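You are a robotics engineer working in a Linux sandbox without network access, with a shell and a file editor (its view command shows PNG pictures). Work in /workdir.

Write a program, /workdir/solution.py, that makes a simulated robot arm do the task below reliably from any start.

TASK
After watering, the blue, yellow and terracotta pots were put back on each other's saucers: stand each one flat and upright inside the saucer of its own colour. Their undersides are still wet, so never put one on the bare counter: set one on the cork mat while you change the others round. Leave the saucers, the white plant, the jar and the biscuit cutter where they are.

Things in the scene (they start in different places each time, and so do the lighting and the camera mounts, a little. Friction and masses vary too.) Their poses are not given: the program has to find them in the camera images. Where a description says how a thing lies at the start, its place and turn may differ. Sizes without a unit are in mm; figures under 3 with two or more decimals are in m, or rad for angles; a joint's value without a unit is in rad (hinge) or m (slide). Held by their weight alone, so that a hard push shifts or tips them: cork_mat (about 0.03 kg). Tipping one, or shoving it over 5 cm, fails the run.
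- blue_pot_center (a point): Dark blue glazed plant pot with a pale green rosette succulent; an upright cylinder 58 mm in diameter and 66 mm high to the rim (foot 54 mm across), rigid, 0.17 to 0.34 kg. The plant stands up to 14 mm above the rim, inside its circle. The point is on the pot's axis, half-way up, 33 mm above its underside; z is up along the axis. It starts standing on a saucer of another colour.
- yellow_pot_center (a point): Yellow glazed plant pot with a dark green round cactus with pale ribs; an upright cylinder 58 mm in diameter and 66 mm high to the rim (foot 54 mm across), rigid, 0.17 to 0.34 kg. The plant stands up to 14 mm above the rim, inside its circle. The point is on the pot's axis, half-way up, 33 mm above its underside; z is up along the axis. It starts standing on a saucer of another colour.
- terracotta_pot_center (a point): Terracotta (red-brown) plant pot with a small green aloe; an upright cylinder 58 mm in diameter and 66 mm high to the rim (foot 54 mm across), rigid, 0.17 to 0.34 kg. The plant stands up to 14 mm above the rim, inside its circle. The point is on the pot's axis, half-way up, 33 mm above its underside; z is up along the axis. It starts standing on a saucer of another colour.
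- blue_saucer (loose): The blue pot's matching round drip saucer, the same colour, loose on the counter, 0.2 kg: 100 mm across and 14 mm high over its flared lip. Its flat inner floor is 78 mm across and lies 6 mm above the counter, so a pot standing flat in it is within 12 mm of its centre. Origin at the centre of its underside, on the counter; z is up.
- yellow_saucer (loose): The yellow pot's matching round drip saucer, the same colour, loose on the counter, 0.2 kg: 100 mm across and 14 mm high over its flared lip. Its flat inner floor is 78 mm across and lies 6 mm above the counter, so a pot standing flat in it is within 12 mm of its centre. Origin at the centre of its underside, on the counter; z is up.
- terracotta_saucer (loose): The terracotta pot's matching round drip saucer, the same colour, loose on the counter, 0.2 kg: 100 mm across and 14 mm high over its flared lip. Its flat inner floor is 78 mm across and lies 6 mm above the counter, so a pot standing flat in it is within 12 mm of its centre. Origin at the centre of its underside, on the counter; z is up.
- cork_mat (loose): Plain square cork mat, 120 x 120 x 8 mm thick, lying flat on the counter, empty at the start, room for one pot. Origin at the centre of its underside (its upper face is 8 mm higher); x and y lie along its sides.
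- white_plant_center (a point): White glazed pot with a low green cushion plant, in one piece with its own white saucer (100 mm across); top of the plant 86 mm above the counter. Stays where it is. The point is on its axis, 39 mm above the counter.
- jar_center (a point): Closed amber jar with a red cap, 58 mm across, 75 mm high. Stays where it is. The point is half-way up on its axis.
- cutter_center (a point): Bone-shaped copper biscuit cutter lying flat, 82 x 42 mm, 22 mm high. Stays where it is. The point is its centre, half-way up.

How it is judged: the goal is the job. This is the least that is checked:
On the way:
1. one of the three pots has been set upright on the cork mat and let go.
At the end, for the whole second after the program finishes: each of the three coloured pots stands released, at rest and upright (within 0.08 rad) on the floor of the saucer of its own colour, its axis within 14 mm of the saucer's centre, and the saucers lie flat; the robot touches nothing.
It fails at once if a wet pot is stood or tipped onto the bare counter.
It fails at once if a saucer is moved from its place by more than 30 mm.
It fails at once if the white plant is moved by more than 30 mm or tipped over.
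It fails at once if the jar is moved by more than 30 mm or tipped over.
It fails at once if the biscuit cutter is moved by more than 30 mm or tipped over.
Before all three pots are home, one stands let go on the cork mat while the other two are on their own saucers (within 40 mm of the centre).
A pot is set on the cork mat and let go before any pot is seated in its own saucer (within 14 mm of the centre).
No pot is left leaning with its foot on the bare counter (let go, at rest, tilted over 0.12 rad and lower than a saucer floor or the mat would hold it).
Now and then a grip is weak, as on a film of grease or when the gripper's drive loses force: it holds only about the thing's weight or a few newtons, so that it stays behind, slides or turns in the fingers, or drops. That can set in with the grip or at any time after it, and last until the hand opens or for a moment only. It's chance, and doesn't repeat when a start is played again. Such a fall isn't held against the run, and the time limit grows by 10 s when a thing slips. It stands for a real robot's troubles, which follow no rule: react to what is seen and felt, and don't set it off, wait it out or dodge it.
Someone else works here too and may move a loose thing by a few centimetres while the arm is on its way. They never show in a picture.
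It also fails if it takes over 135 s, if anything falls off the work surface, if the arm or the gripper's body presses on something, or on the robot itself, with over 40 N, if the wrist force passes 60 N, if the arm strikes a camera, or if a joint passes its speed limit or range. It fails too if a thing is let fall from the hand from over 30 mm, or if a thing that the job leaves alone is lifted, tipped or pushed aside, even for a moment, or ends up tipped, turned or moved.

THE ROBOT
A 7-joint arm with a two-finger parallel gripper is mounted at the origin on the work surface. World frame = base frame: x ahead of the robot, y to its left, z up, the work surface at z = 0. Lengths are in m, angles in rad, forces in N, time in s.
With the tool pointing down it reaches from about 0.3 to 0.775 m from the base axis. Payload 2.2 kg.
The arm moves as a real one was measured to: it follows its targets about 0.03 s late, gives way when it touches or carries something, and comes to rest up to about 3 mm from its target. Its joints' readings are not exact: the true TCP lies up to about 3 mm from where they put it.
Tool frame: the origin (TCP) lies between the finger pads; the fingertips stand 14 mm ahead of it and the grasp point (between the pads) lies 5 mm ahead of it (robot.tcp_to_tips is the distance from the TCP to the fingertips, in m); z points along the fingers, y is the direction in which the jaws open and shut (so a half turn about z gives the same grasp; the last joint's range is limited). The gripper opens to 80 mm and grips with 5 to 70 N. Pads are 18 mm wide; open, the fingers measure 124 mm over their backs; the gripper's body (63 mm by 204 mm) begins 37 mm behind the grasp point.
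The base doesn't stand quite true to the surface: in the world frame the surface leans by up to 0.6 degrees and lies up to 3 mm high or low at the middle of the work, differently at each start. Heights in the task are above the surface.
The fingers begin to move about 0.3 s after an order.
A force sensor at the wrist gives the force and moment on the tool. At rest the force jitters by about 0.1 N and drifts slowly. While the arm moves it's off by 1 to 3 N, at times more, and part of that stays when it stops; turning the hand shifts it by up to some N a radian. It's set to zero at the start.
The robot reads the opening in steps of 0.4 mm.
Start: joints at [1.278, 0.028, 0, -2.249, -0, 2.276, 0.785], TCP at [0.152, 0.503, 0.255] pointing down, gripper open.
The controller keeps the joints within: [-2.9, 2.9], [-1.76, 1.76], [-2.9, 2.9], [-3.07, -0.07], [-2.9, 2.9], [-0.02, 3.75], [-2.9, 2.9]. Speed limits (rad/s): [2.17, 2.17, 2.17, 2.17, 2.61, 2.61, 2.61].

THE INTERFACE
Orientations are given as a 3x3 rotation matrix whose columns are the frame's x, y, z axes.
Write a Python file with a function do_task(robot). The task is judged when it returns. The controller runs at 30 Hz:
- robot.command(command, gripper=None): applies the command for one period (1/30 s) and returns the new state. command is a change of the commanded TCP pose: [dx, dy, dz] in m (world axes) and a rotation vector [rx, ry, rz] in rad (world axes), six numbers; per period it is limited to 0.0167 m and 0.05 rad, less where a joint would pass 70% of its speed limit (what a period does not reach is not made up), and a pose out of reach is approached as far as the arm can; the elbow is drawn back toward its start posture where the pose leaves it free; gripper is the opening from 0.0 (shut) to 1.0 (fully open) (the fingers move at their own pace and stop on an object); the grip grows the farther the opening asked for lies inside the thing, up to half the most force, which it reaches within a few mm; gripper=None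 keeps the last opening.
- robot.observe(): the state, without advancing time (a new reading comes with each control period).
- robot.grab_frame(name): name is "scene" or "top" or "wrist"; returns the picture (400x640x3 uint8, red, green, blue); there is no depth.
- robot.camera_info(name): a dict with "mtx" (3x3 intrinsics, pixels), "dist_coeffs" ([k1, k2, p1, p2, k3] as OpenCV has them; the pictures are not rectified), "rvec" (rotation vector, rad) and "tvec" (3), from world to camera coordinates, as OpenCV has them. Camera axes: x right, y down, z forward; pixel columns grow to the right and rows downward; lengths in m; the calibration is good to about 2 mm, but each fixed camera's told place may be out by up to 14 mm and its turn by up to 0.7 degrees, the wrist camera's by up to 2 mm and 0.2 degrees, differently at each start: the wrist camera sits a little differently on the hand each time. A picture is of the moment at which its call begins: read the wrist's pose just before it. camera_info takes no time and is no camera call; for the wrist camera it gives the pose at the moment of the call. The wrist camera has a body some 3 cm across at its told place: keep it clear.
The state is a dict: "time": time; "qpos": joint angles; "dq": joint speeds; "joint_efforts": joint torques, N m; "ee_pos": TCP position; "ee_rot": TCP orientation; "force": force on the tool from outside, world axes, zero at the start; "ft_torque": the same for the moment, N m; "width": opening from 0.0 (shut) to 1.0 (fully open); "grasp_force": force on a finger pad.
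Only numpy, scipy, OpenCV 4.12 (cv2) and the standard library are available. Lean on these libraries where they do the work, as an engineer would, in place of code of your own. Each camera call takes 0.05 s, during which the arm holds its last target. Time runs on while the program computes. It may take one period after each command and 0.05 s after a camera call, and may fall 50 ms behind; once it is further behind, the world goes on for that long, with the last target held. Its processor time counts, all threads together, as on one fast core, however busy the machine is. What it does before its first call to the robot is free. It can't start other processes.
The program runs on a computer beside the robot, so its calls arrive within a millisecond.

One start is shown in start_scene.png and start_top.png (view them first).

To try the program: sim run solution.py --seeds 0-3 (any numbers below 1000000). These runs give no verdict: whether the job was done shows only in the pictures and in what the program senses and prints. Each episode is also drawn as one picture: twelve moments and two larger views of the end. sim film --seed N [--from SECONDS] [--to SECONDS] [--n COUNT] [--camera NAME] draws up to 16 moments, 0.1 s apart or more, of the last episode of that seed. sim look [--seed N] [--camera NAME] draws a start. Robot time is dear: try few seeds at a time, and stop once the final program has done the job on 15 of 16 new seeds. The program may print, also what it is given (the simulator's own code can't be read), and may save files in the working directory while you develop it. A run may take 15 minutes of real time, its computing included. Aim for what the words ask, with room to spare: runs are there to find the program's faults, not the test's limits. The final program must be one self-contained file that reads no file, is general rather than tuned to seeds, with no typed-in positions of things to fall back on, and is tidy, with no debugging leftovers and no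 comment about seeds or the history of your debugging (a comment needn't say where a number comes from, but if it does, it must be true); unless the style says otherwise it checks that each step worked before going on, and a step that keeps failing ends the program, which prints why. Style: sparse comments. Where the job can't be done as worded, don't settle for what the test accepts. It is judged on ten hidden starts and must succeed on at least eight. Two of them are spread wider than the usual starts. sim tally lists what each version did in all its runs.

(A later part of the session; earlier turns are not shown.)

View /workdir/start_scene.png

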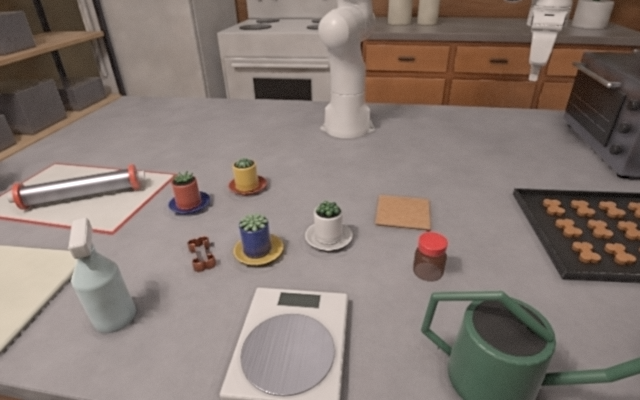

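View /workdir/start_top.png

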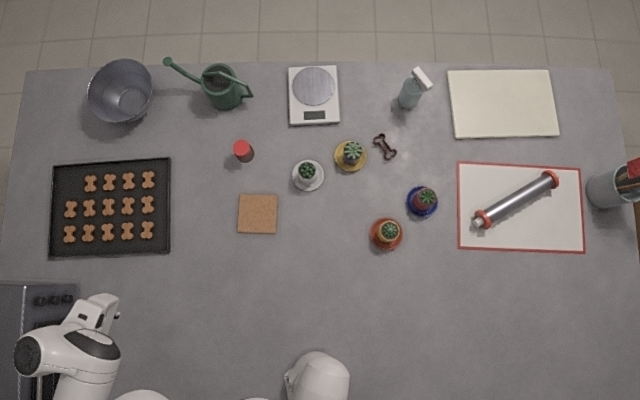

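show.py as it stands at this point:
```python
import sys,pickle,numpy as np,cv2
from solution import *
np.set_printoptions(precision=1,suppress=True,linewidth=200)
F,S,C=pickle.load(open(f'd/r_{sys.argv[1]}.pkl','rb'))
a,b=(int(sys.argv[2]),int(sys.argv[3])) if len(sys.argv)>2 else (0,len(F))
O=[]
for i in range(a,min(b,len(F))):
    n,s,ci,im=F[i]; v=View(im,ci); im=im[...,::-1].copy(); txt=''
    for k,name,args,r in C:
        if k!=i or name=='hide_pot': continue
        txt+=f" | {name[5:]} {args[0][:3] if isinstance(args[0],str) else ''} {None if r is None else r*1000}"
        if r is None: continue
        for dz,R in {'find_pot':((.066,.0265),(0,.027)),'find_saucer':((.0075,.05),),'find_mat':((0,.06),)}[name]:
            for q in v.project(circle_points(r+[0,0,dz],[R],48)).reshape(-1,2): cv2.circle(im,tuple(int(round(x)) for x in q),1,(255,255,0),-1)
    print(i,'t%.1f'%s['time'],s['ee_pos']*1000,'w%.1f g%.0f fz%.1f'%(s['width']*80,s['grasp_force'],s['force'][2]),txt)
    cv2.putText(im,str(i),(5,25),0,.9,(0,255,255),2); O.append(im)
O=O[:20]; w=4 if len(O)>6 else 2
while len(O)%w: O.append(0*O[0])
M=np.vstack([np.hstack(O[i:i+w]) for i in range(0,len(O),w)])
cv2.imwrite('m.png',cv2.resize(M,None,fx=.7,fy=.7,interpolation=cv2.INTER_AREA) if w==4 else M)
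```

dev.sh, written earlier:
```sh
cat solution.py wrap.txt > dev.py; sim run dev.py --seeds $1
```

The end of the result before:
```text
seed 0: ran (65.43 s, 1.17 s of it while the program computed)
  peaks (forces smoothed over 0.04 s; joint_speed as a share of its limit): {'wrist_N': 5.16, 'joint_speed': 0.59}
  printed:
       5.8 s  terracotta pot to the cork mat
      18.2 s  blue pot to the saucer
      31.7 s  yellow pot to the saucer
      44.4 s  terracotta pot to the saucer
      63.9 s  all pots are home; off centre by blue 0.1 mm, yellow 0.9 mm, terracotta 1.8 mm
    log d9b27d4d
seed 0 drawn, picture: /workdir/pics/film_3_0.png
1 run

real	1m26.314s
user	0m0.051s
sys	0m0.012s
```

```bash
cd /workdir; python3 show.py d9b27d4d 4 100
```

View /workdir/m.png

View /workdir/pics/film_3_0.png

```text
4 t6.7 [475.9 -88.8 174.9] w80.2 g0 fz0.1  | pot ter [476.6 -88.6   4.7] | saucer blu [475.2 -89.1   5.2]
5 t7.7 [477.2 -88.8 122.7] w80.2 g0 fz-0.3  | pot ter [477.  -88.4   7.2]
6 t9.0 [476.9 -88.5  64.3] w80.2 g0 fz0.3  | pot ter [477.  -88.3   8.7]
7 t10.5 [476.1 -88.3  83.8] w56.9 g35 fz-2.9  | pot ter [476.  -89.8  28.3]
8 t13.1 [ 566.8 -295.7  100.7] w56.9 g35 fz-2.4  | pot ter [ 566.2 -297.    45.2] | mat  [ 570.1 -296.4    8.6]
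9 t14.1 [ 570.7 -294.7   78.6] w56.9 g35 fz-2.2  | pot ter [ 570.2 -296.    23.3] | mat  [ 570.1 -296.4    8.6]
10 t15.2 [ 570.  -294.3   65.6] w56.9 g35 fz3.1  | pot ter [ 569.5 -295.7   10.2] | mat  [ 570.1 -296.4    8.6]
11 t18.2 [ 570.2 -294.3  175.4] w80.2 g0 fz0.0  | pot ter [ 569.1 -296.2    7.4] | mat  [ 570.1 -298.9    8.6]
12 t20.5 [452.1 179.6 175. ] w80.2 g0 fz0.0  | pot blu [452.8 180.6   6.7] | saucer yel [451.  181.1   7.1]
13 t21.5 [453.6 180.5 124.3] w80.2 g0 fz0.1  | pot blu [453.1 181.2   9.4]
14 t22.8 [452.9 181.3  66.5] w80.2 g0 fz0.2  | pot blu [453.1 181.4  10.5]
15 t24.3 [452.1 180.9  85.9] w56.6 g35 fz-3.4  | pot blu [452.9 179.7  30.1]
16 t27.2 [475.9 -87.2 102.6] w56.6 g35 fz-3.3  | pot blu [475.8 -88.7  46.7] | saucer blu [475.1 -89.    5.5]
17 t28.0 [474.9 -88.2  74.3] w56.6 g35 fz-2.9  | pot blu [474.8 -89.6  18.4] | saucer blu [474.9 -88.8   5.9]
18 t28.9 [474.7 -87.5  64.9] w56.6 g35 fz4.3  | pot blu [474.7 -89.    9.1] | saucer blu [474.9 -88.9   5.9]
19 t31.7 [474.9 -87.4 175.2] w80.2 g0 fz-0.2  | pot blu [475.  -89.2   6.9] | saucer blu [475.1 -89.2   4.9]
20 t33.4 [692.9 120.8 174.2] w80.2 g0 fz0.5  | pot yel [692.7 121.8   7. ] | saucer ter [687.9 119.6   7.7]
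21 t34.3 [692.8 121.8 125.4] w80.2 g0 fz-0.1  | pot yel [692.9 122.3   9. ]
22 t35.7 [693.  122.3  65.8] w80.2 g0 fz0.3  | pot yel [693.1 122.8  10.8]
23 t37.2 [692.1 122.1  84.9] w56.6 g35 fz-2.0  | pot yel [692.5 120.8  30. ]
24 t39.9 [451.2 180.9 102.9] w56.6 g35 fz-1.7  | pot yel [451.9 179.7  48.1] | saucer yel [450.7 181.4   7.6]
25 t40.7 [450.4 182.8  75.4] w56.6 g35 fz-1.6  | pot yel [451.1 181.6  20.7] | saucer yel [450.6 181.4   8. ]
26 t41.6 [449.4 182.1  65.3] w56.6 g35 fz14.8  | pot yel [450.1 181.   10.6] | saucer yel [450.6 181.4   8.1]
27 t44.4 [449.6 182.3 175.2] w80.2 g0 fz-0.2  | pot yel [450.5 180.3   6.6] | saucer yel [451.  181.2   7. ]
28 t46.7 [ 569.2 -295.3  173.6] w80.2 g0 fz0.1  | pot ter [ 569.1 -296.1    7.6] | mat  [ 570.1 -298.9    8.6]
29 t47.7 [ 569.5 -296.1  126.2] w80.2 g0 fz-0.1  | pot ter [ 569.4 -295.9    9.1]
30 t49.0 [ 569.3 -295.9   66. ] w80.2 g0 fz0.6  | pot ter [ 569.6 -295.6   10.3]
31 t50.5 [ 568.4 -295.4   84.9] w56.9 g35 fz-3.0  | pot ter [ 568.1 -296.8   29.6]
32 t56.0 [689.2 118.5 101.6] w56.9 g35 fz-2.5  | pot ter [689.6 117.1  46.4] | saucer ter [687.7 120.4   8.4]
33 t56.9 [687.  121.5  77.6] w56.9 g35 fz-2.0  | pot ter [687.4 120.1  22.3] | saucer ter [687.6 120.4   8.5]
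34 t57.8 [685.8 121.5  65.9] w56.9 g35 fz2.9  | pot ter [686.  120.   10.5] | saucer ter [687.7 120.5   8.8]
35 t60.6 [686.1 121.5 175.4] w80.2 g0 fz-0.3  | pot ter [686.4 119.2   7.5] | saucer ter [688.1 119.7   7.7]
36 t62.3 [475.  -88.6 174.9] w80.2 g0 fz0.2  | pot blu [475.  -89.2   7. ] | saucer blu [475.  -89.2   4.8]
37 t63.9 [450.2 179.9 175.4] w80.2 g0 fz0.1  | pot yel [450.5 180.4   6.7] | saucer yel [451.  181.2   7. ]
```

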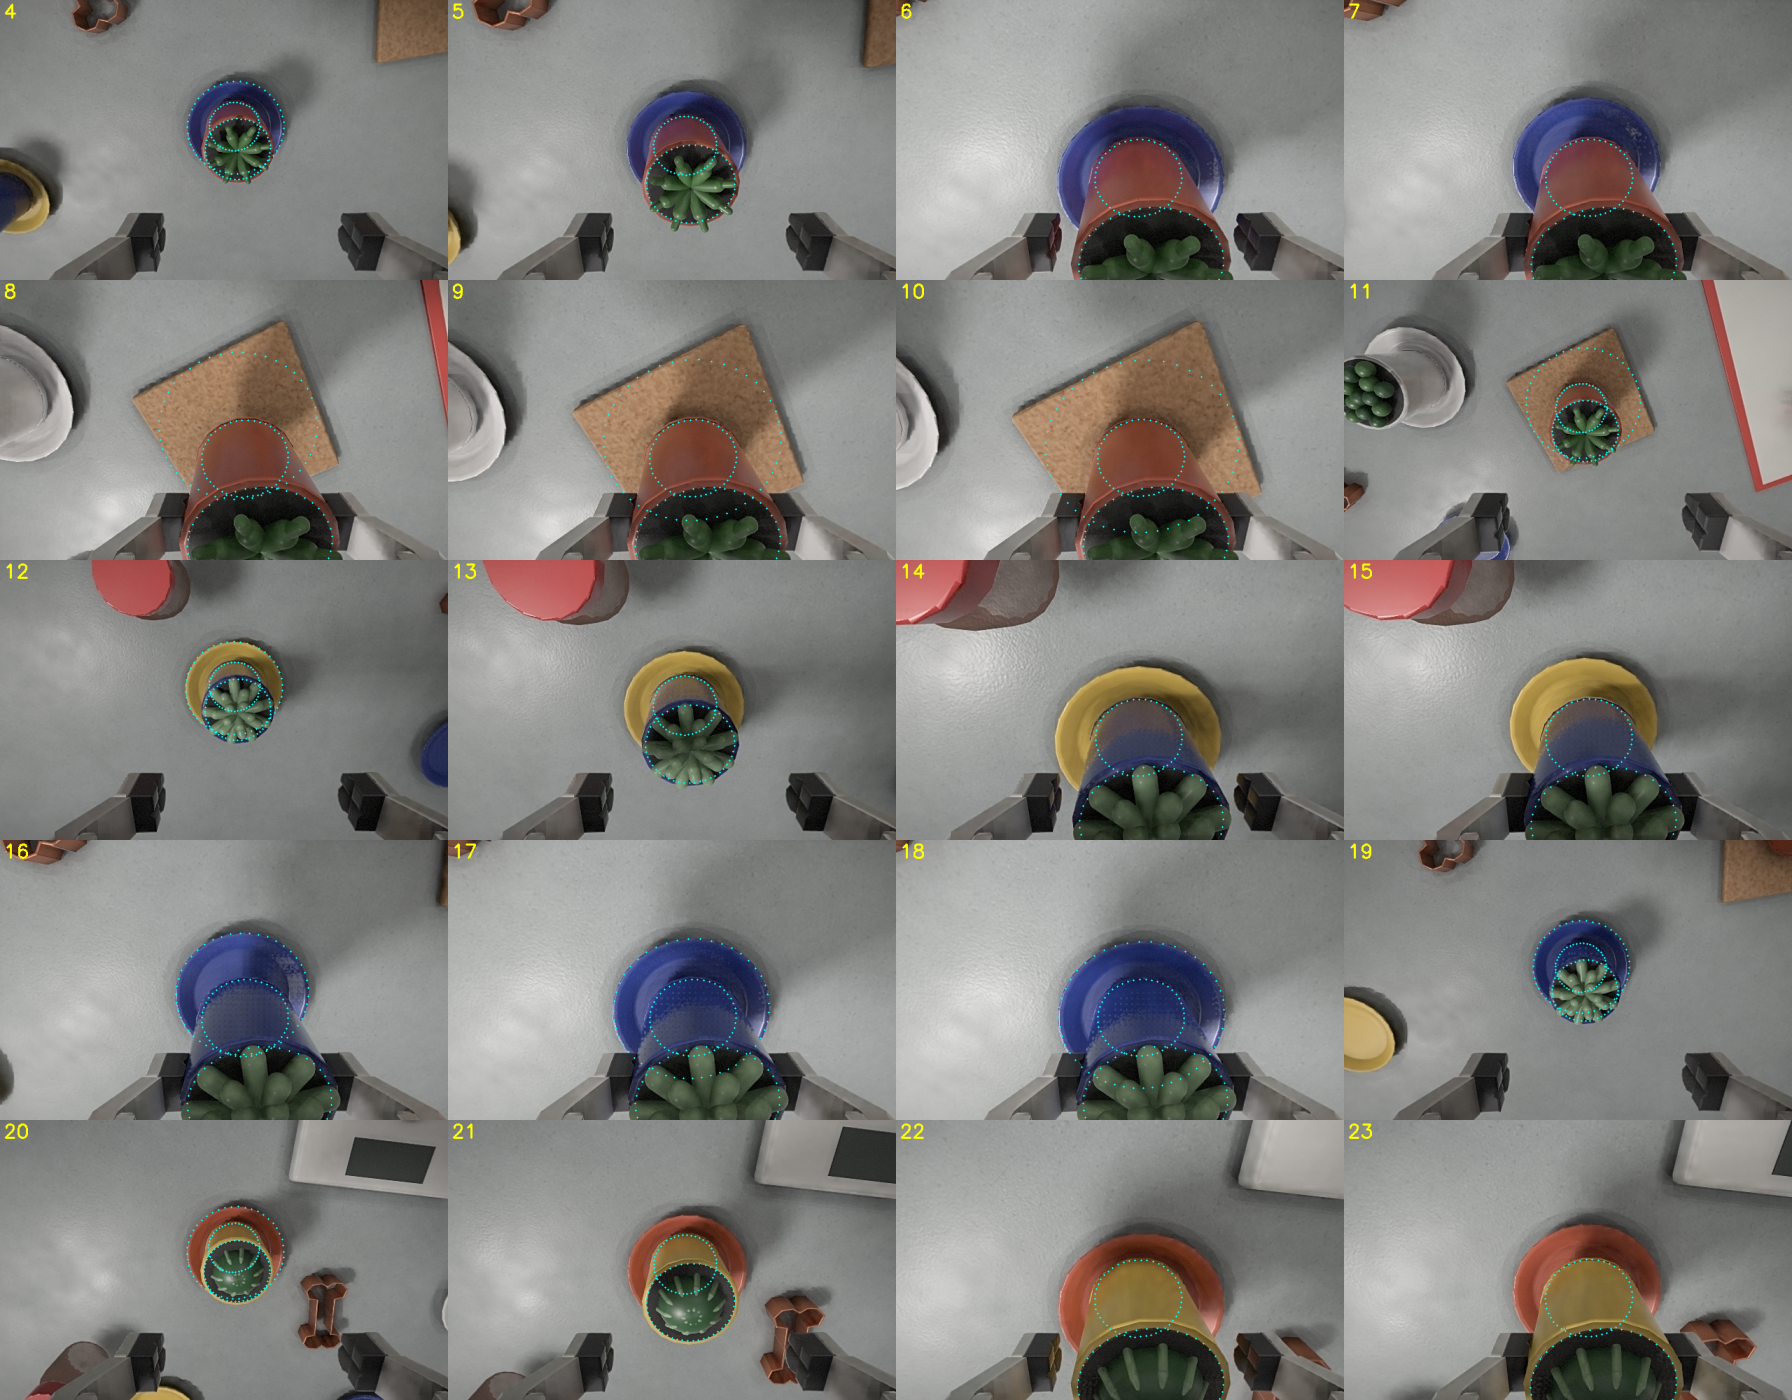

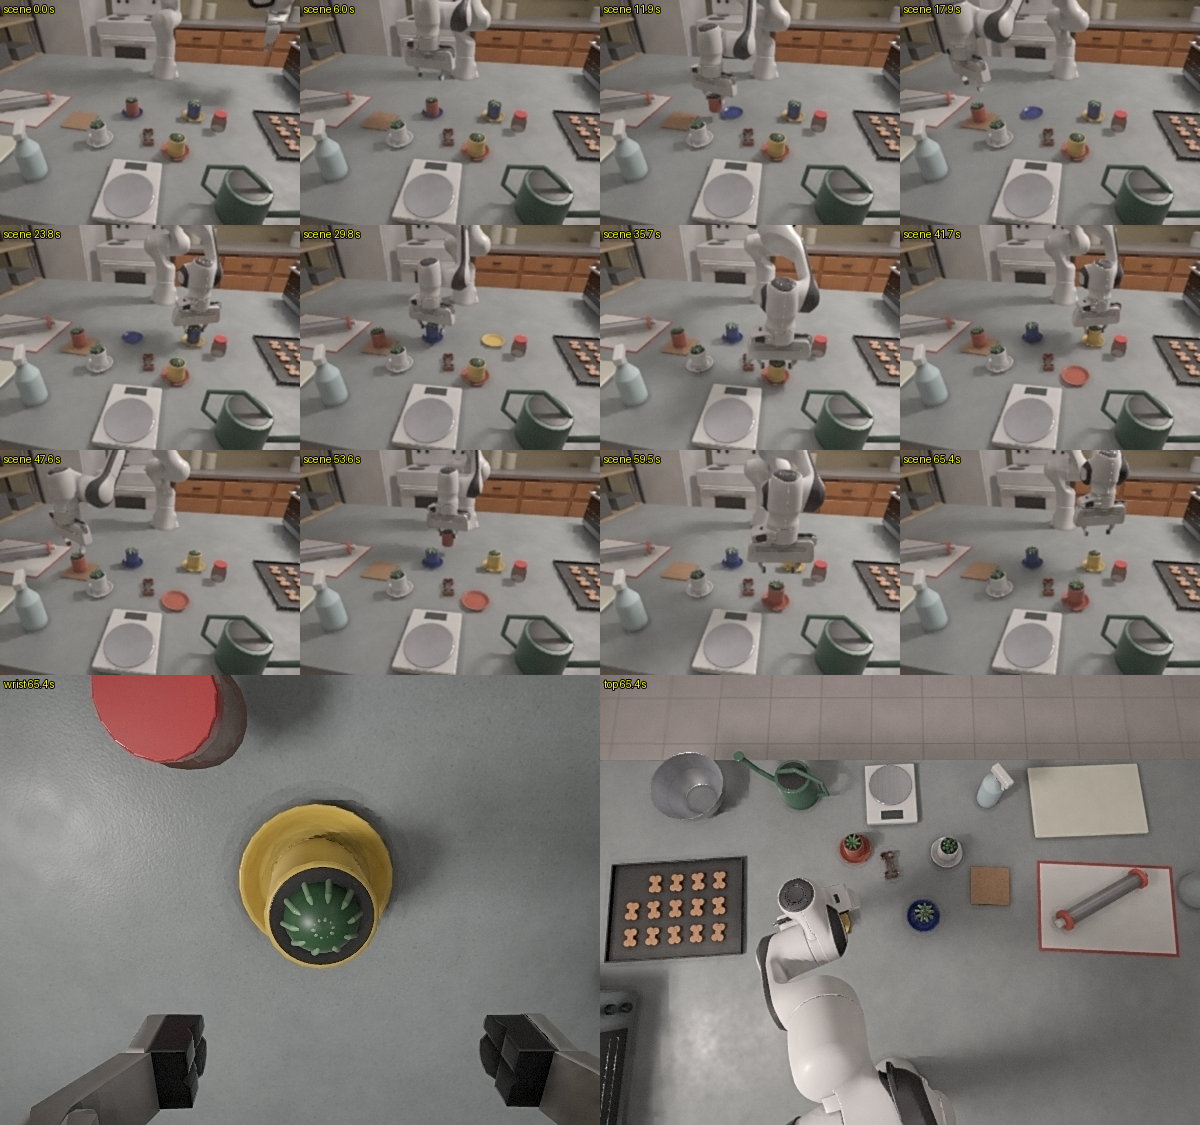

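```bash
cd /workdir; time bash dev.sh 1-5
```

```text
seed 1: ran (61.47 s, 1.7 s of it while the program computed)
  peaks (forces smoothed over 0.04 s; joint_speed as a share of its limit): {'wrist_N': 5.01, 'joint_speed': 0.57}
  printed:
       6.3 s  blue pot to the cork mat
      19.0 s  yellow pot to the saucer
      31.9 s  terracotta pot to the saucer
      43.8 s  blue pot to the saucer
      59.9 s  all pots are home; off centre by blue 1.3 mm, yellow 1.6 mm, terracotta 2.2 mm
    log 9d514ce6
seed 2: ran (63.94 s, 1.39 s of it while the program computed)
  peaks (forces smoothed over 0.04 s; joint_speed as a share of its limit): {'wrist_N': 4.58, 'joint_speed': 0.51}; upsets: ['cork_mat was moved 19 mm at 12.4 s']
  printed:
       5.7 s  blue pot to the cork mat
      19.4 s  yellow pot to the saucer
      33.3 s  terracotta pot to the saucer
      46.1 s  blue pot to the saucer
      62.5 s  all pots are home; off centre by blue 0.6 mm, yellow 1.2 mm, terracotta 1.1 mm
    log 553c3019
seed 3: ran (71.53 s, 1.74 s of it while the program computed)
  peaks (forces smoothed over 0.04 s; joint_speed as a share of its limit): {'wrist_N': 5.97, 'joint_speed': 0.43}; upsets: ['cork_mat was moved 25 mm at 4.1 s']
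  printed:
       6.5 s  terracotta pot to the cork mat
      21.2 s  blue pot to the saucer
      37.7 s  yellow pot to the saucer
      51.3 s  terracotta pot to the saucer
      70.0 s  all pots are home; off centre by blue 1.1 mm, yellow 0.8 mm, terracotta 1.4 mm
    log 697affd7
seed 4: ran (64.26 s, 1.72 s of it while the program computed)
  peaks (forces smoothed over 0.04 s; joint_speed as a share of its limit): {'wrist_N': 6.78, 'joint_speed': 0.52}
  printed:
       5.5 s  blue pot to the cork mat
      17.7 s  yellow pot to the saucer
      33.1 s  terracotta pot to the saucer
      45.5 s  blue pot to the saucer
      62.8 s  all pots are home; off centre by blue 0.9 mm, yellow 1.5 mm, terracotta 1.5 mm
    log f21395f7
seed 5: ran (67.92 s, 1.68 s of it while the program computed)
  peaks (forces smoothed over 0.04 s; joint_speed as a share of its limit): {'wrist_N': 5.37, 'joint_speed': 0.45}
  printed:
       5.8 s  blue pot to the cork mat
      17.5 s  yellow pot to the saucer
      33.1 s  terracotta pot to the saucer
      46.5 s  blue pot to the saucer
      66.5 s  all pots are home; off centre by blue 1.7 mm, yellow 0.9 mm, terracotta 1.6 mm
    log 58242e15
seed 1 drawn, picture: /workdir/pics/film_8_1.png
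seed 2 drawn, picture: /workdir/pics/film_8_2.png
seed 3 drawn, picture: /workdir/pics/film_8_3.png
seed 4 drawn, picture: /workdir/pics/film_8_4.png
seed 5 drawn, picture: /workdir/pics/film_8_5.png
5 run

real	2m40.837s
user	0m0.041s
sys	0m0.008s
```

```bash
cd /workdir; cat > ends.py <<'E'
import sys,cv2,numpy as np
O=[]
for f in sys.argv[1:]:
    im=cv2.imread(f); a=cv2.resize(im[450+50:675-20,900:1200],None,fx=1.6,fy=1.6,interpolation=cv2.INTER_CUBIC); b=im[675+100:675+100+a.shape[0],720:1080]
    o=np.hstack([a,b]); cv2.putText(o,f.split('_')[-1][:-4],(5,25),0,.8,(0,255,255),2); O.append(o)
if len(O)%2: O.append(0*O[0])
cv2.imwrite('e.png',np.vstack([np.hstack(O[i:i+2]) for i in range(0,len(O),2)]))
E
python3 ends.py pics/film_8_*.png; for t in 9d514ce6 553c3019 697affd7 f21395f7 58242e15; do echo $t; python3 show.py $t 4 100 | grep None; done; python3 show.py 553c3019 4 24
```

View /workdir/e.png

View /workdir/m.png

```text
9d514ce6
553c3019
697affd7
f21395f7
58242e15
4 t7.3 [557.6  -4.  175.5] w80.2 g0 fz0.2  | pot blu [557.3  -3.6   2.4] | saucer yel [560.4  -0.3   2.7]
5 t8.3 [556.9  -3.7 120.5] w80.2 g0 fz-0.2  | pot blu [557.7  -3.    4.7]
6 t9.6 [557.7  -3.1  61.8] w80.2 g0 fz0.7  | pot blu [557.8  -2.4   6. ]
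7 t11.1 [556.7  -3.1  81. ] w56.9 g35 fz-3.1  | pot blu [557.   -3.8  25.3]
8 t13.9 [555.  245.4  97.3] w56.9 g35 fz-3.1  | pot blu [555.5 244.8  41.7] | mat  [573.5 236.5   3.6]
9 t14.7 [572.4 238.6  97.1] w56.9 g35 fz-3.0  | pot blu [572.7 237.9  41.2] | mat  [573.5 236.5   3.6]
10 t15.7 [572.9 237.5  73.9] w56.9 g35 fz-2.4  | pot blu [573.4 236.8  18.2] | mat  [573.5 236.5   3.6]
11 t16.5 [571.7 236.7  65.8] w56.9 g35 fz2.8  | pot blu [572.2 236.1   9.9] | mat  [573.5 236.5   3.6]
12 t19.4 [572.  236.8 175.4] w80.2 g0 fz-0.0  | pot blu [572.3 234.9   6.3] | mat  [573.5 234.    3.6]
13 t21.9 [ 560.4 -259.1  174.2] w80.2 g0 fz0.3  | pot yel [ 561.2 -259.6    1.3] | saucer ter [ 560.7 -260.6    0.8]
14 t22.8 [ 561.7 -259.7  119.7] w80.2 g0 fz-0.3  | pot yel [ 561.5 -259.1    2.9]
15 t24.1 [ 561.4 -259.1   60. ] w80.2 g0 fz0.4  | pot yel [ 561.8 -258.5    4.3]
16 t25.7 [ 560.6 -258.7   79.3] w56.9 g35 fz-2.1  | pot yel [ 560.8 -259.5   23.9]
17 t28.7 [561.1  -1.4  96.2] w56.9 g35 fz-2.2  | pot yel [561.4  -2.2  40.9] | saucer yel [560.1   0.3   3.2]
18 t29.5 [559.7   1.1  71.7] w56.9 g35 fz-1.8  | pot yel [560.1   0.3  16.3] | saucer yel [560.    0.4   3.5]
19 t30.4 [559.1   1.1  61.1] w56.9 g35 fz3.6  | pot yel [559.4   0.4   5.8] | saucer yel [559.9   0.6   3.6]
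20 t33.3 [559.3   1.2 175.4] w80.2 g0 fz0.1  | pot yel [559.2  -0.8   2.1] | saucer yel [560.4  -0.5   2.7]
21 t34.6 [423.5  26.4 174.9] w80.2 g0 fz-0.1  | pot ter [424.4  27.    0.9] | saucer blu [426.2  23.4   1.6]
22 t35.6 [425.1  27.5 118.5] w80.2 g0 fz-0.3  | pot ter [424.6  27.5   3.3]
23 t36.9 [424.5  27.3  60.3] w80.2 g0 fz0.3  | pot ter [424.8  27.9   5.2]
```

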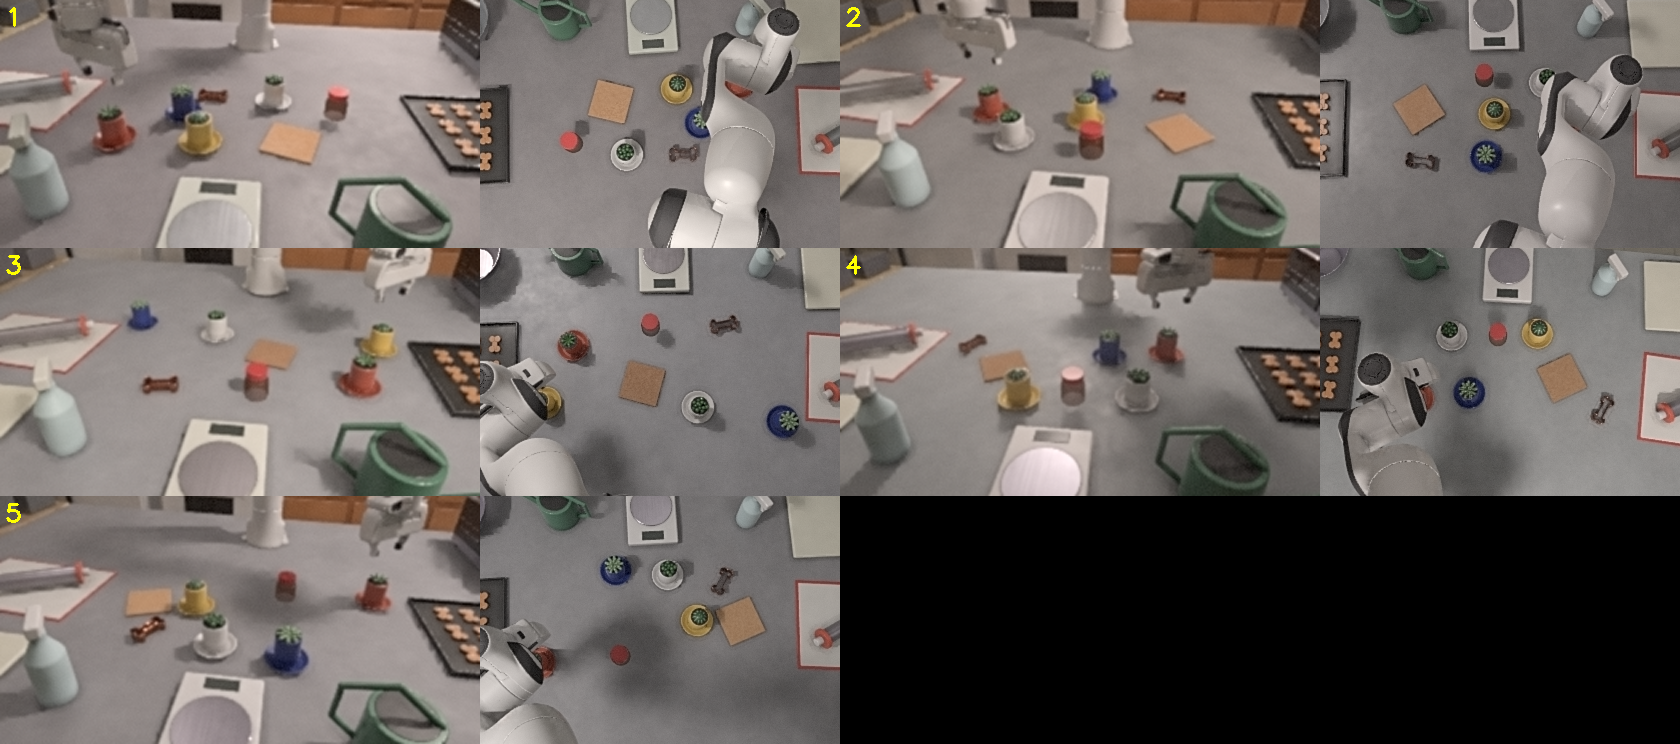

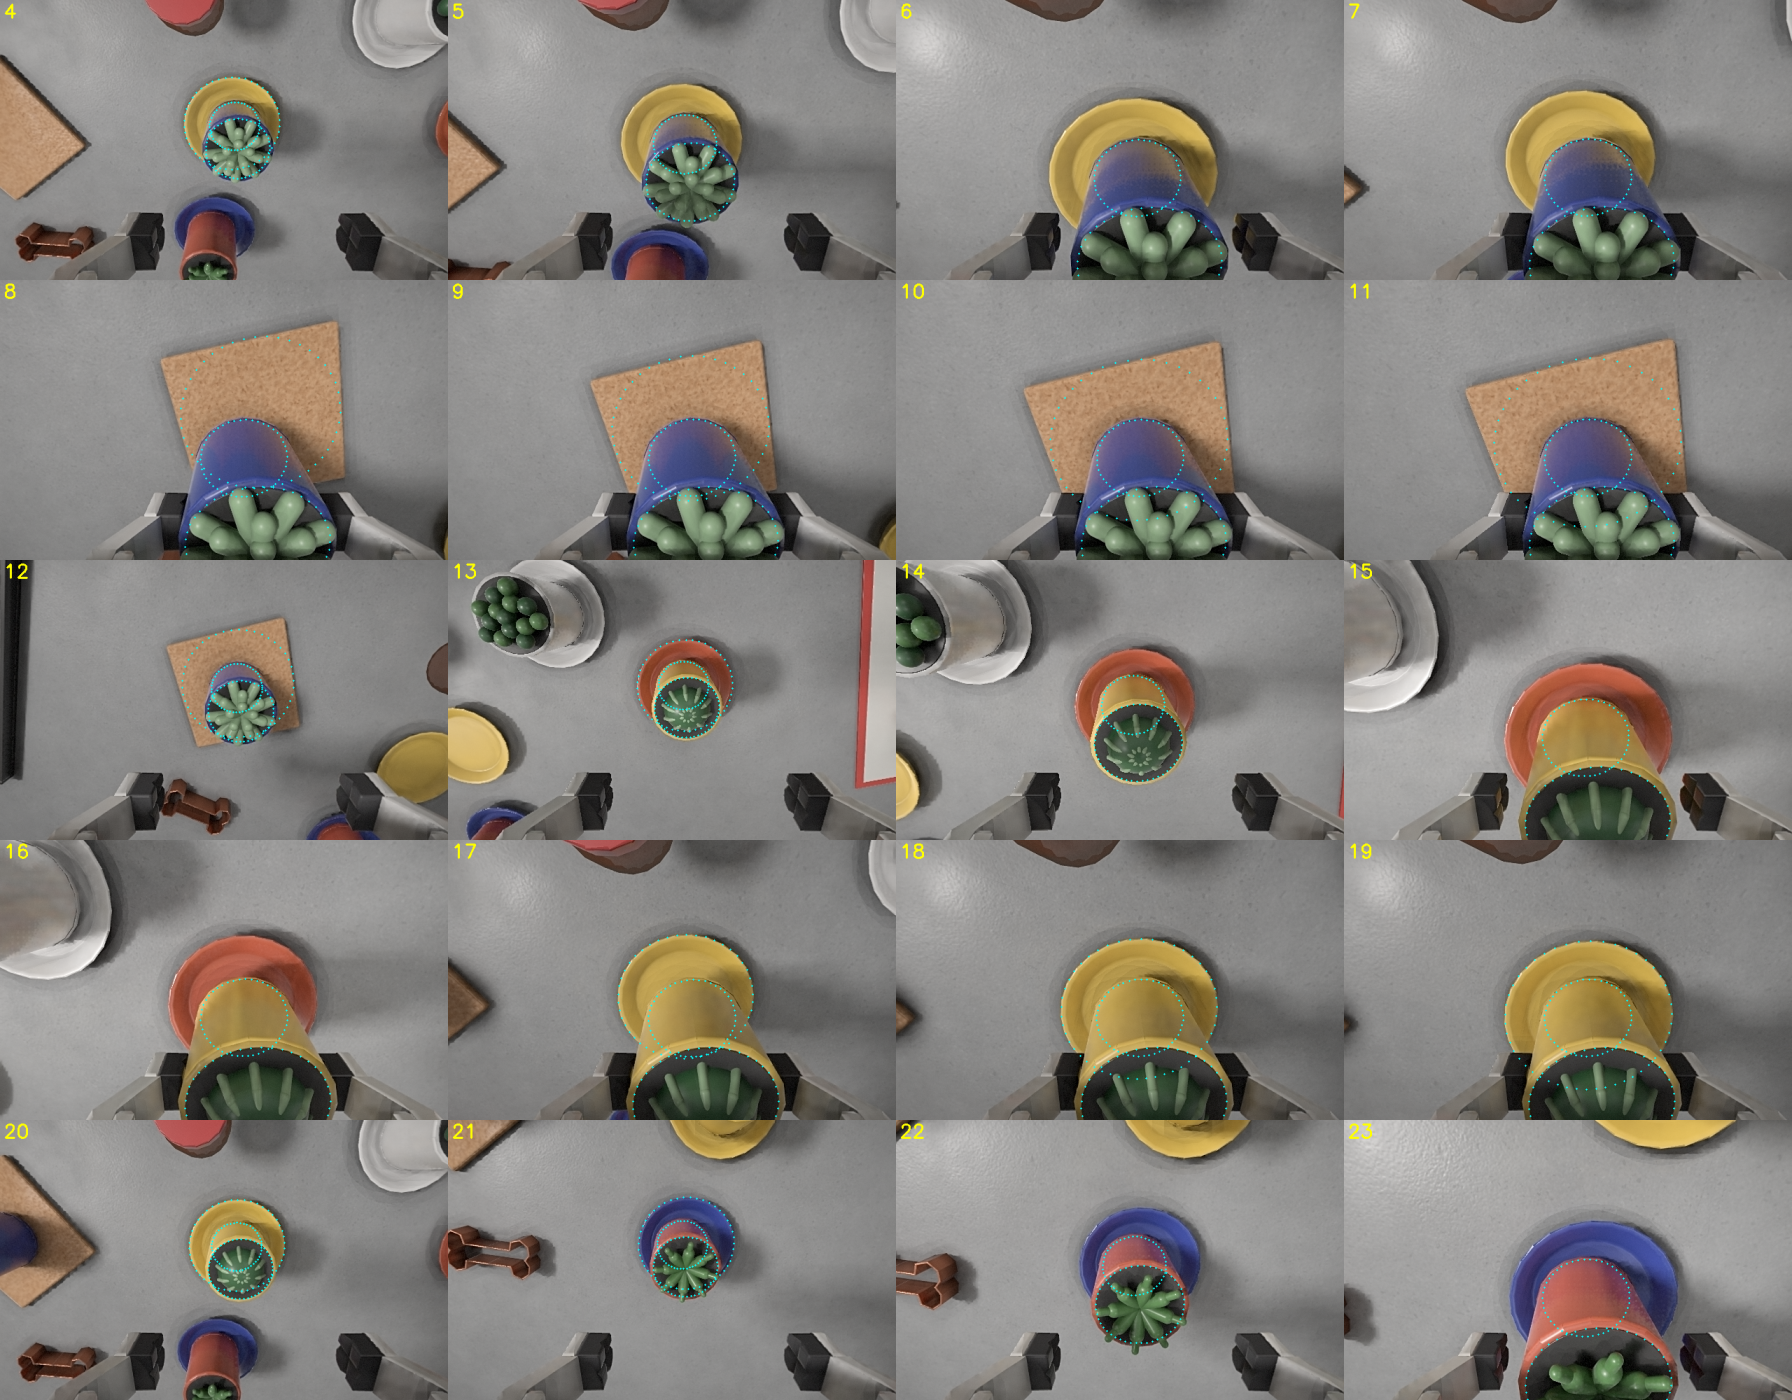

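```bash
cd /workdir; cat > inj.txt <<'E'

_PLAN=PLANHERE
_ctx={'n':-1,'start':None,'goal':None,'armed':False,'left':0,'want':1.0}
_carry=Job.carry
def _c(self,colour,target):
    _ctx['n']+=1; _ctx['start']=self.arm.position; _ctx['goal']=self.scene.places[target]; _ctx['armed']=_ctx['n'] in _PLAN
    return _carry(self,colour,target)
Job.carry=_c
_cmd=_Rec.command
def _command(s,c,gripper=None):
    if gripper is not None: _ctx['want']=gripper; _ctx['left']=0
    elif _ctx['armed']:
        ref,d,w,ticks=_PLAN[_ctx['n']]; p=s.r.observe()['ee_pos']
        if (distance(p,_ctx['start'])>d if ref=='start' else distance(p,_ctx['goal'])<d):
            _ctx['armed']=False; _ctx['left']=ticks; gripper=w/80; print('   INJECT',_PLAN[_ctx['n']],round(s.r.observe()['time'],1))
    elif _ctx['left']:
        _ctx['left']-=1
        if not _ctx['left']: gripper=_ctx['want']
    return _cmd(s,c,gripper)
_Rec.command=_command
E
cat > inj.sh <<'E'
(cat solution.py wrap.txt; sed "s/PLANHERE/$2/" inj.txt) > inj_$1.py; sim run inj_$1.py --seeds $1
E
time bash inj.sh 0 "{0:('start',.05,59,8),2:('goal',.085,59,8),4:('goal',.13,59,8),6:('start',.06,57.3,200)}"
```

```text
seed 0: ran (64.88 s, 1.47 s of it while the program computed)
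  peaks (forces smoothed over 0.04 s; joint_speed as a share of its limit): {'wrist_N': 4.88, 'joint_speed': 0.59}
  printed:
       6.1 s  terracotta pot to the cork mat
       INJECT ('start', 0.05, 59, 8) 12.0
      12.7 s  the terracotta pot slipped from the fingers
      15.3 s  terracotta pot to the cork mat
      27.2 s  blue pot to the saucer
       INJECT ('goal', 0.085, 59, 8) 35.4
      36.1 s  the blue pot slipped from the fingers
      38.7 s  blue pot to the saucer
      49.3 s  yellow pot to the saucer
       INJECT ('goal', 0.13, 59, 8) 56.4
      57.1 s  the yellow pot slipped from the fingers
    Stopped: cannot see the yellow pot standing upright anywhere near
    log 37ed07b1
seed 0 drawn, picture: /workdir/pics/film_9_0.png
1 run

real	1m22.160s
user	0m0.057s
sys	0m0.016s
```

```bash
cd /workdir; python3 show.py 37ed07b1 7 100 | cut -c1-170; python3 show.py 37ed07b1 25 100 >/dev/null; sim film --seed 0 --from 56.4 --to 58 --n 16 --camera wrist
```

View /workdir/m.png

```text
7 t10.8 [476.1 -88.3  83.8] w56.9 g35 fz-2.5  | pot ter [476.  -89.8  28.3]
8 t15.3 [ 549.7 -234.   175.3] w80.2 g0 fz0.1  | pot ter [ 565.5 -187.3   -1.4]
9 t16.3 [ 566.2 -187.5  174.6] w80.2 g0 fz0.1  | pot ter [ 566.  -188.8   -1.6]
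10 t17.3 [ 565.9 -188.2  116.4] w80.2 g0 fz-0.2  | pot ter [ 566.6 -188.5    1.1]
11 t18.6 [ 566.5 -188.7   58.1] w80.2 g0 fz-0.1  | pot ter [ 566.8 -188.2    2.8]
12 t20.1 [ 565.5 -188.5   77.2] w56.9 g35 fz-2.6  | pot ter [ 565.2 -189.9   21.7]
13 t22.2 [ 566.3 -296.3  101.2] w56.9 g35 fz-2.6  | pot ter [ 565.7 -297.6   45.7] | mat  [ 570.1 -296.4    8.6]
14 t23.1 [ 570.5 -294.9   78. ] w56.9 g35 fz-2.2  | pot ter [ 570.1 -296.2   22.5] | mat  [ 570.1 -296.4    8.6]
15 t24.2 [ 569.9 -294.5   65.7] w56.9 g35 fz2.9  | pot ter [ 569.4 -295.8   10.3] | mat  [ 570.1 -296.4    8.6]
16 t27.2 [ 570.2 -294.5  175.4] w80.2 g0 fz-0.2  | pot ter [ 568.9 -296.4    7.3] | mat  [ 570.1 -298.9    8.6]
17 t29.6 [452.1 179.6 175. ] w80.2 g0 fz0.0  | pot blu [452.8 180.7   6.9] | saucer yel [450.9 181.1   7. ]
18 t30.5 [453.7 180.6 124.5] w80.2 g0 fz-0.0  | pot blu [453.2 181.2   9.5]
19 t31.8 [453.  181.3  66.6] w80.2 g0 fz0.3  | pot blu [453.1 181.4  10.5]
20 t33.3 [452.2 180.9  86. ] w56.6 g35 fz-3.2  | pot blu [453.  179.6  30.2]
21 t38.7 [476.2 -89.3 175.3] w80.2 g0 fz-0.0  | pot blu [480.7 -98.2   7. ] | saucer blu [475.  -89.1   4.9]
22 t39.6 [480.5 -98.  174.8] w80.2 g0 fz0.0  | pot blu [480.5 -98.2   7.1] | saucer blu [474.8 -89.1   4.9]
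23 t40.6 [481.  -98.7 124.8] w80.2 g0 fz-0.1  | pot blu [480.7 -98.1   8.7]
24 t41.9 [480.7 -98.   65.6] w80.2 g0 fz0.2  | pot blu [480.3 -98.1   8.9]
25 t43.4 [479.8 -97.7  85. ] w56.9 g35 fz-3.6  | pot blu [479.2 -99.   28.3]
26 t44.7 [475.2 -88.8 101.5] w56.9 g35 fz-3.2  | pot blu [474.5 -90.1  44.9] | saucer blu [474.9 -88.8   5.6]
27 t45.6 [475.6 -88.5  75.8] w56.9 g35 fz-2.8  | pot blu [475.  -89.7  19.3] | saucer blu [474.8 -88.8   5.9]
28 t46.5 [474.5 -87.9  65.7] w56.9 g35 fz3.9  | pot blu [473.9 -89.2   9.1] | saucer blu [474.8 -88.7   6.1]
29 t49.3 [474.8 -87.7 175.3] w80.2 g0 fz0.1  | pot blu [474.5 -89.6   6.7] | saucer blu [475.  -89.2   4.9]
30 t51.0 [693.1 121.2 174.2] w80.2 g0 fz0.3  | pot yel [692.9 121.9   7.5] | saucer ter [687.9 119.6   7.5]
31 t51.9 [693.1 121.8 126. ] w80.2 g0 fz-0.3  | pot yel [692.9 122.2   8.9]
32 t53.2 [692.9 122.3  65.7] w80.2 g0 fz0.6  | pot yel [693.1 122.7  10.7]
33 t54.7 [692.  122.   84.7] w56.6 g35 fz-2.1  | pot yel [692.6 120.8  30. ]
34 t59.7 [464.1 173.2 175.5] w80.2 g0 fz0.0  | pot yel None
35 t61.3 [463.9 173.1 230.8] w80.2 g0 fz-0.3  | pot yel None
36 t63.3 [463.9 173.1 320. ] w80.2 g0 fz0.4  | pot yel None
picture: /workdir/pics/part_0_0.png
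```

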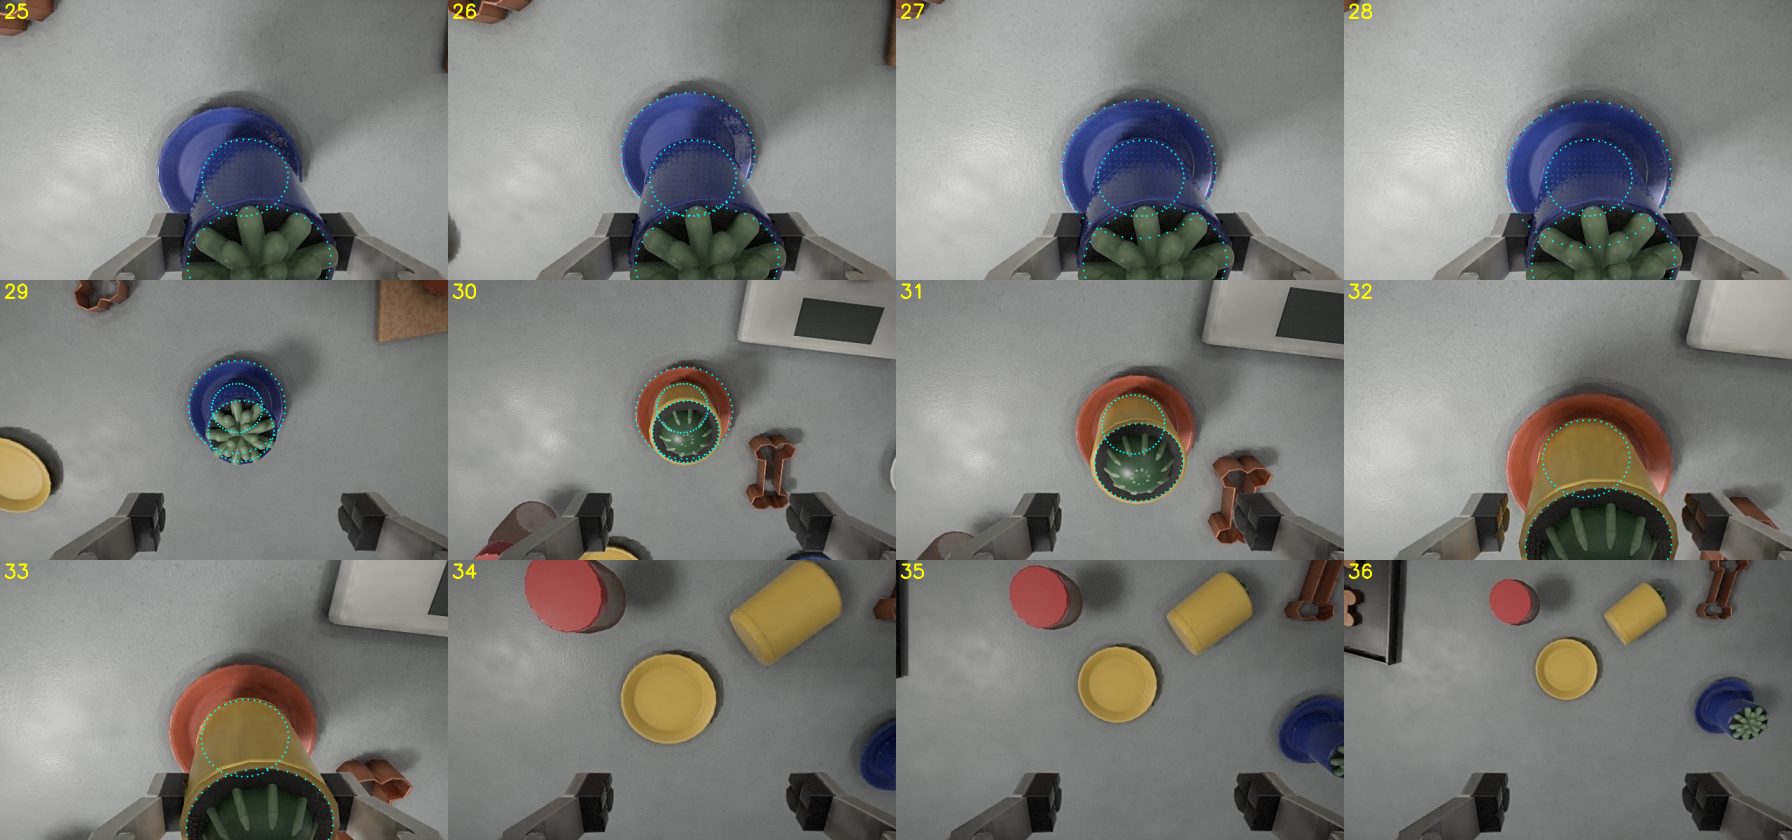

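View /workdir/pics/part_0_0.png

```bash
cd /workdir; time bash dev.sh 6-11
```

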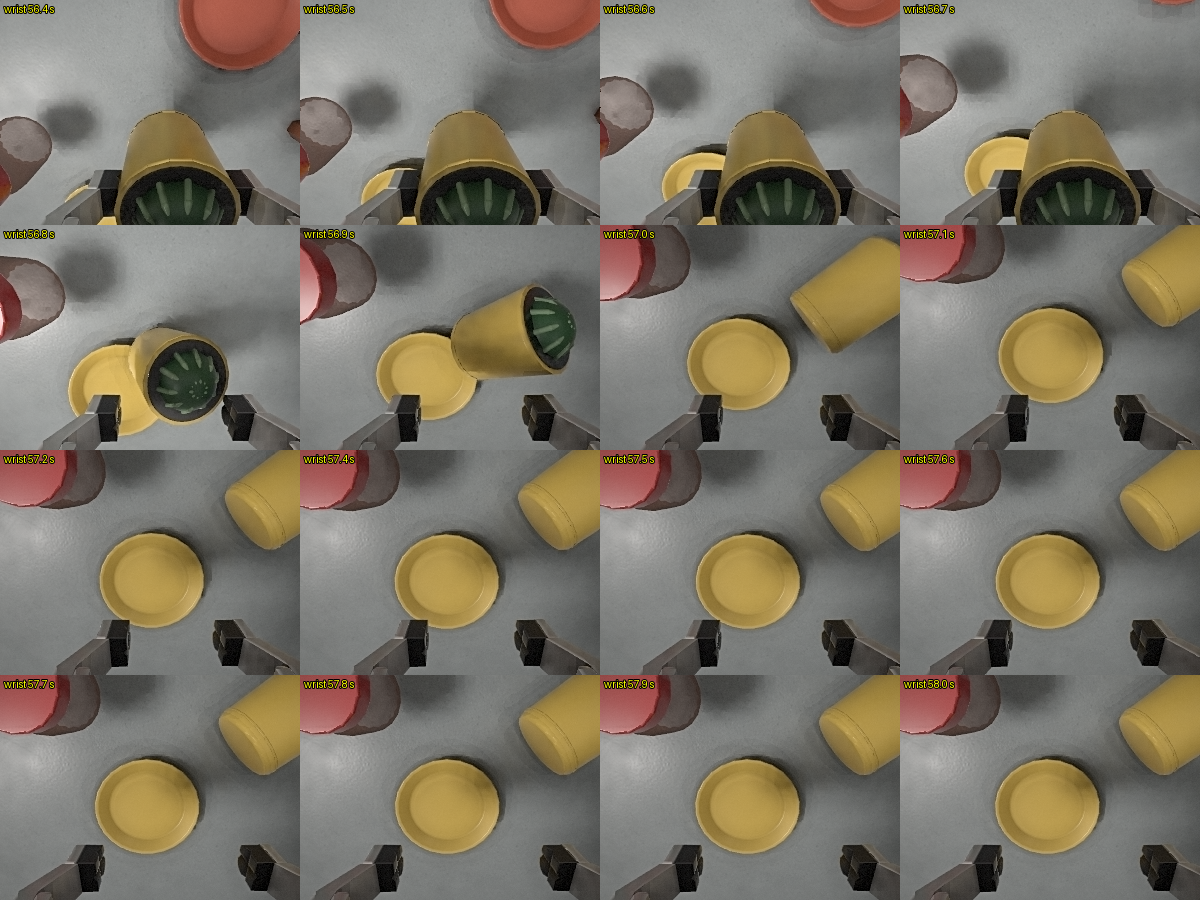

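```text
seed 6: ran (63.37 s, 1.4 s of it while the program computed)
  peaks (forces smoothed over 0.04 s; joint_speed as a share of its limit): {'wrist_N': 4.39, 'joint_speed': 0.62}
  printed:
       5.8 s  terracotta pot to the cork mat
      19.0 s  blue pot to the saucer
      32.6 s  yellow pot to the saucer
      44.9 s  terracotta pot to the saucer
      61.9 s  all pots are home; off centre by blue 0.1 mm, yellow 1.2 mm, terracotta 1.3 mm
    log 202ed49e
seed 7: ran (59.63 s, 1.43 s of it while the program computed)
  peaks (forces smoothed over 0.04 s; joint_speed as a share of its limit): {'wrist_N': 5.56, 'joint_speed': 0.55}
  printed:
       5.6 s  blue pot to the cork mat
      18.1 s  yellow pot to the saucer
      30.3 s  terracotta pot to the saucer
      42.9 s  blue pot to the saucer
      58.1 s  all pots are home; off centre by blue 1.5 mm, yellow 0.8 mm, terracotta 2.1 mm
    log 38f84fdd
seed 8: ran (66.17 s, 1.62 s of it while the program computed)
  peaks (forces smoothed over 0.04 s; joint_speed as a share of its limit): {'wrist_N': 5.29, 'joint_speed': 0.59}; upsets: ['cork_mat was moved 16 mm at 5.1 s']
  printed:
       6.5 s  blue pot to the cork mat
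      20.5 s  yellow pot to the saucer
      34.8 s  terracotta pot to the saucer
      47.4 s  blue pot to the saucer
      64.6 s  all pots are home; off centre by blue 1.2 mm, yellow 0.5 mm, terracotta 0.3 mm
    log 40442009
seed 9: ran (67.27 s, 1.65 s of it while the program computed)
  peaks (forces smoothed over 0.04 s; joint_speed as a share of its limit): {'wrist_N': 5.89, 'joint_speed': 0.35}; upsets: ['cork_mat was moved 22 mm at 4.7 s']
  printed:
       5.7 s  yellow pot to the cork mat
      22.3 s  terracotta pot to the saucer
      35.1 s  blue pot to the saucer
      50.2 s  yellow pot to the saucer
      65.8 s  all pots are home; off centre by blue 0.5 mm, yellow 1.9 mm, terracotta 1.2 mm
    log 81d05e6c
seed 10: ran (63.25 s, 1.22 s of it while the program computed)
  peaks (forces smoothed over 0.04 s; joint_speed as a share of its limit): {'wrist_N': 6.12, 'joint_speed': 0.53}
  printed:
       6.2 s  terracotta pot to the cork mat
      18.4 s  blue pot to the saucer
      31.9 s  yellow pot to the saucer
      44.4 s  terracotta pot to the saucer
      61.9 s  all pots are home; off centre by blue 1.1 mm, yellow 1.3 mm, terracotta 1.3 mm
    log 62ccb143
seed 11: ran (65.88 s, 1.54 s of it while the program computed)
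  peaks (forces smoothed over 0.04 s; joint_speed as a share of its limit): {'wrist_N': 6.46, 'joint_speed': 0.47}
  printed:
       5.7 s  terracotta pot to the cork mat
      18.1 s  blue pot to the saucer
      30.8 s  yellow pot to the saucer
      45.4 s  terracotta pot to the saucer
      64.4 s  all pots are home; off centre by blue 1.8 mm, yellow 1.9 mm, terracotta 0.9 mm
    log bd8c4ef4
seed 6 drawn, picture: /workdir/pics/film_15_6.png
seed 7 drawn, picture: /workdir/pics/film_15_7.png
seed 8 drawn, picture: /workdir/pics/film_15_8.png
seed 9 drawn, picture: /workdir/pics/film_15_9.png
seed 10 drawn, picture: /workdir/pics/film_15_10.png
seed 11 drawn, picture: /workdir/pics/film_15_11.png
6 run

real	3m12.158s
user	0m0.050s
sys	0m0.011s
```

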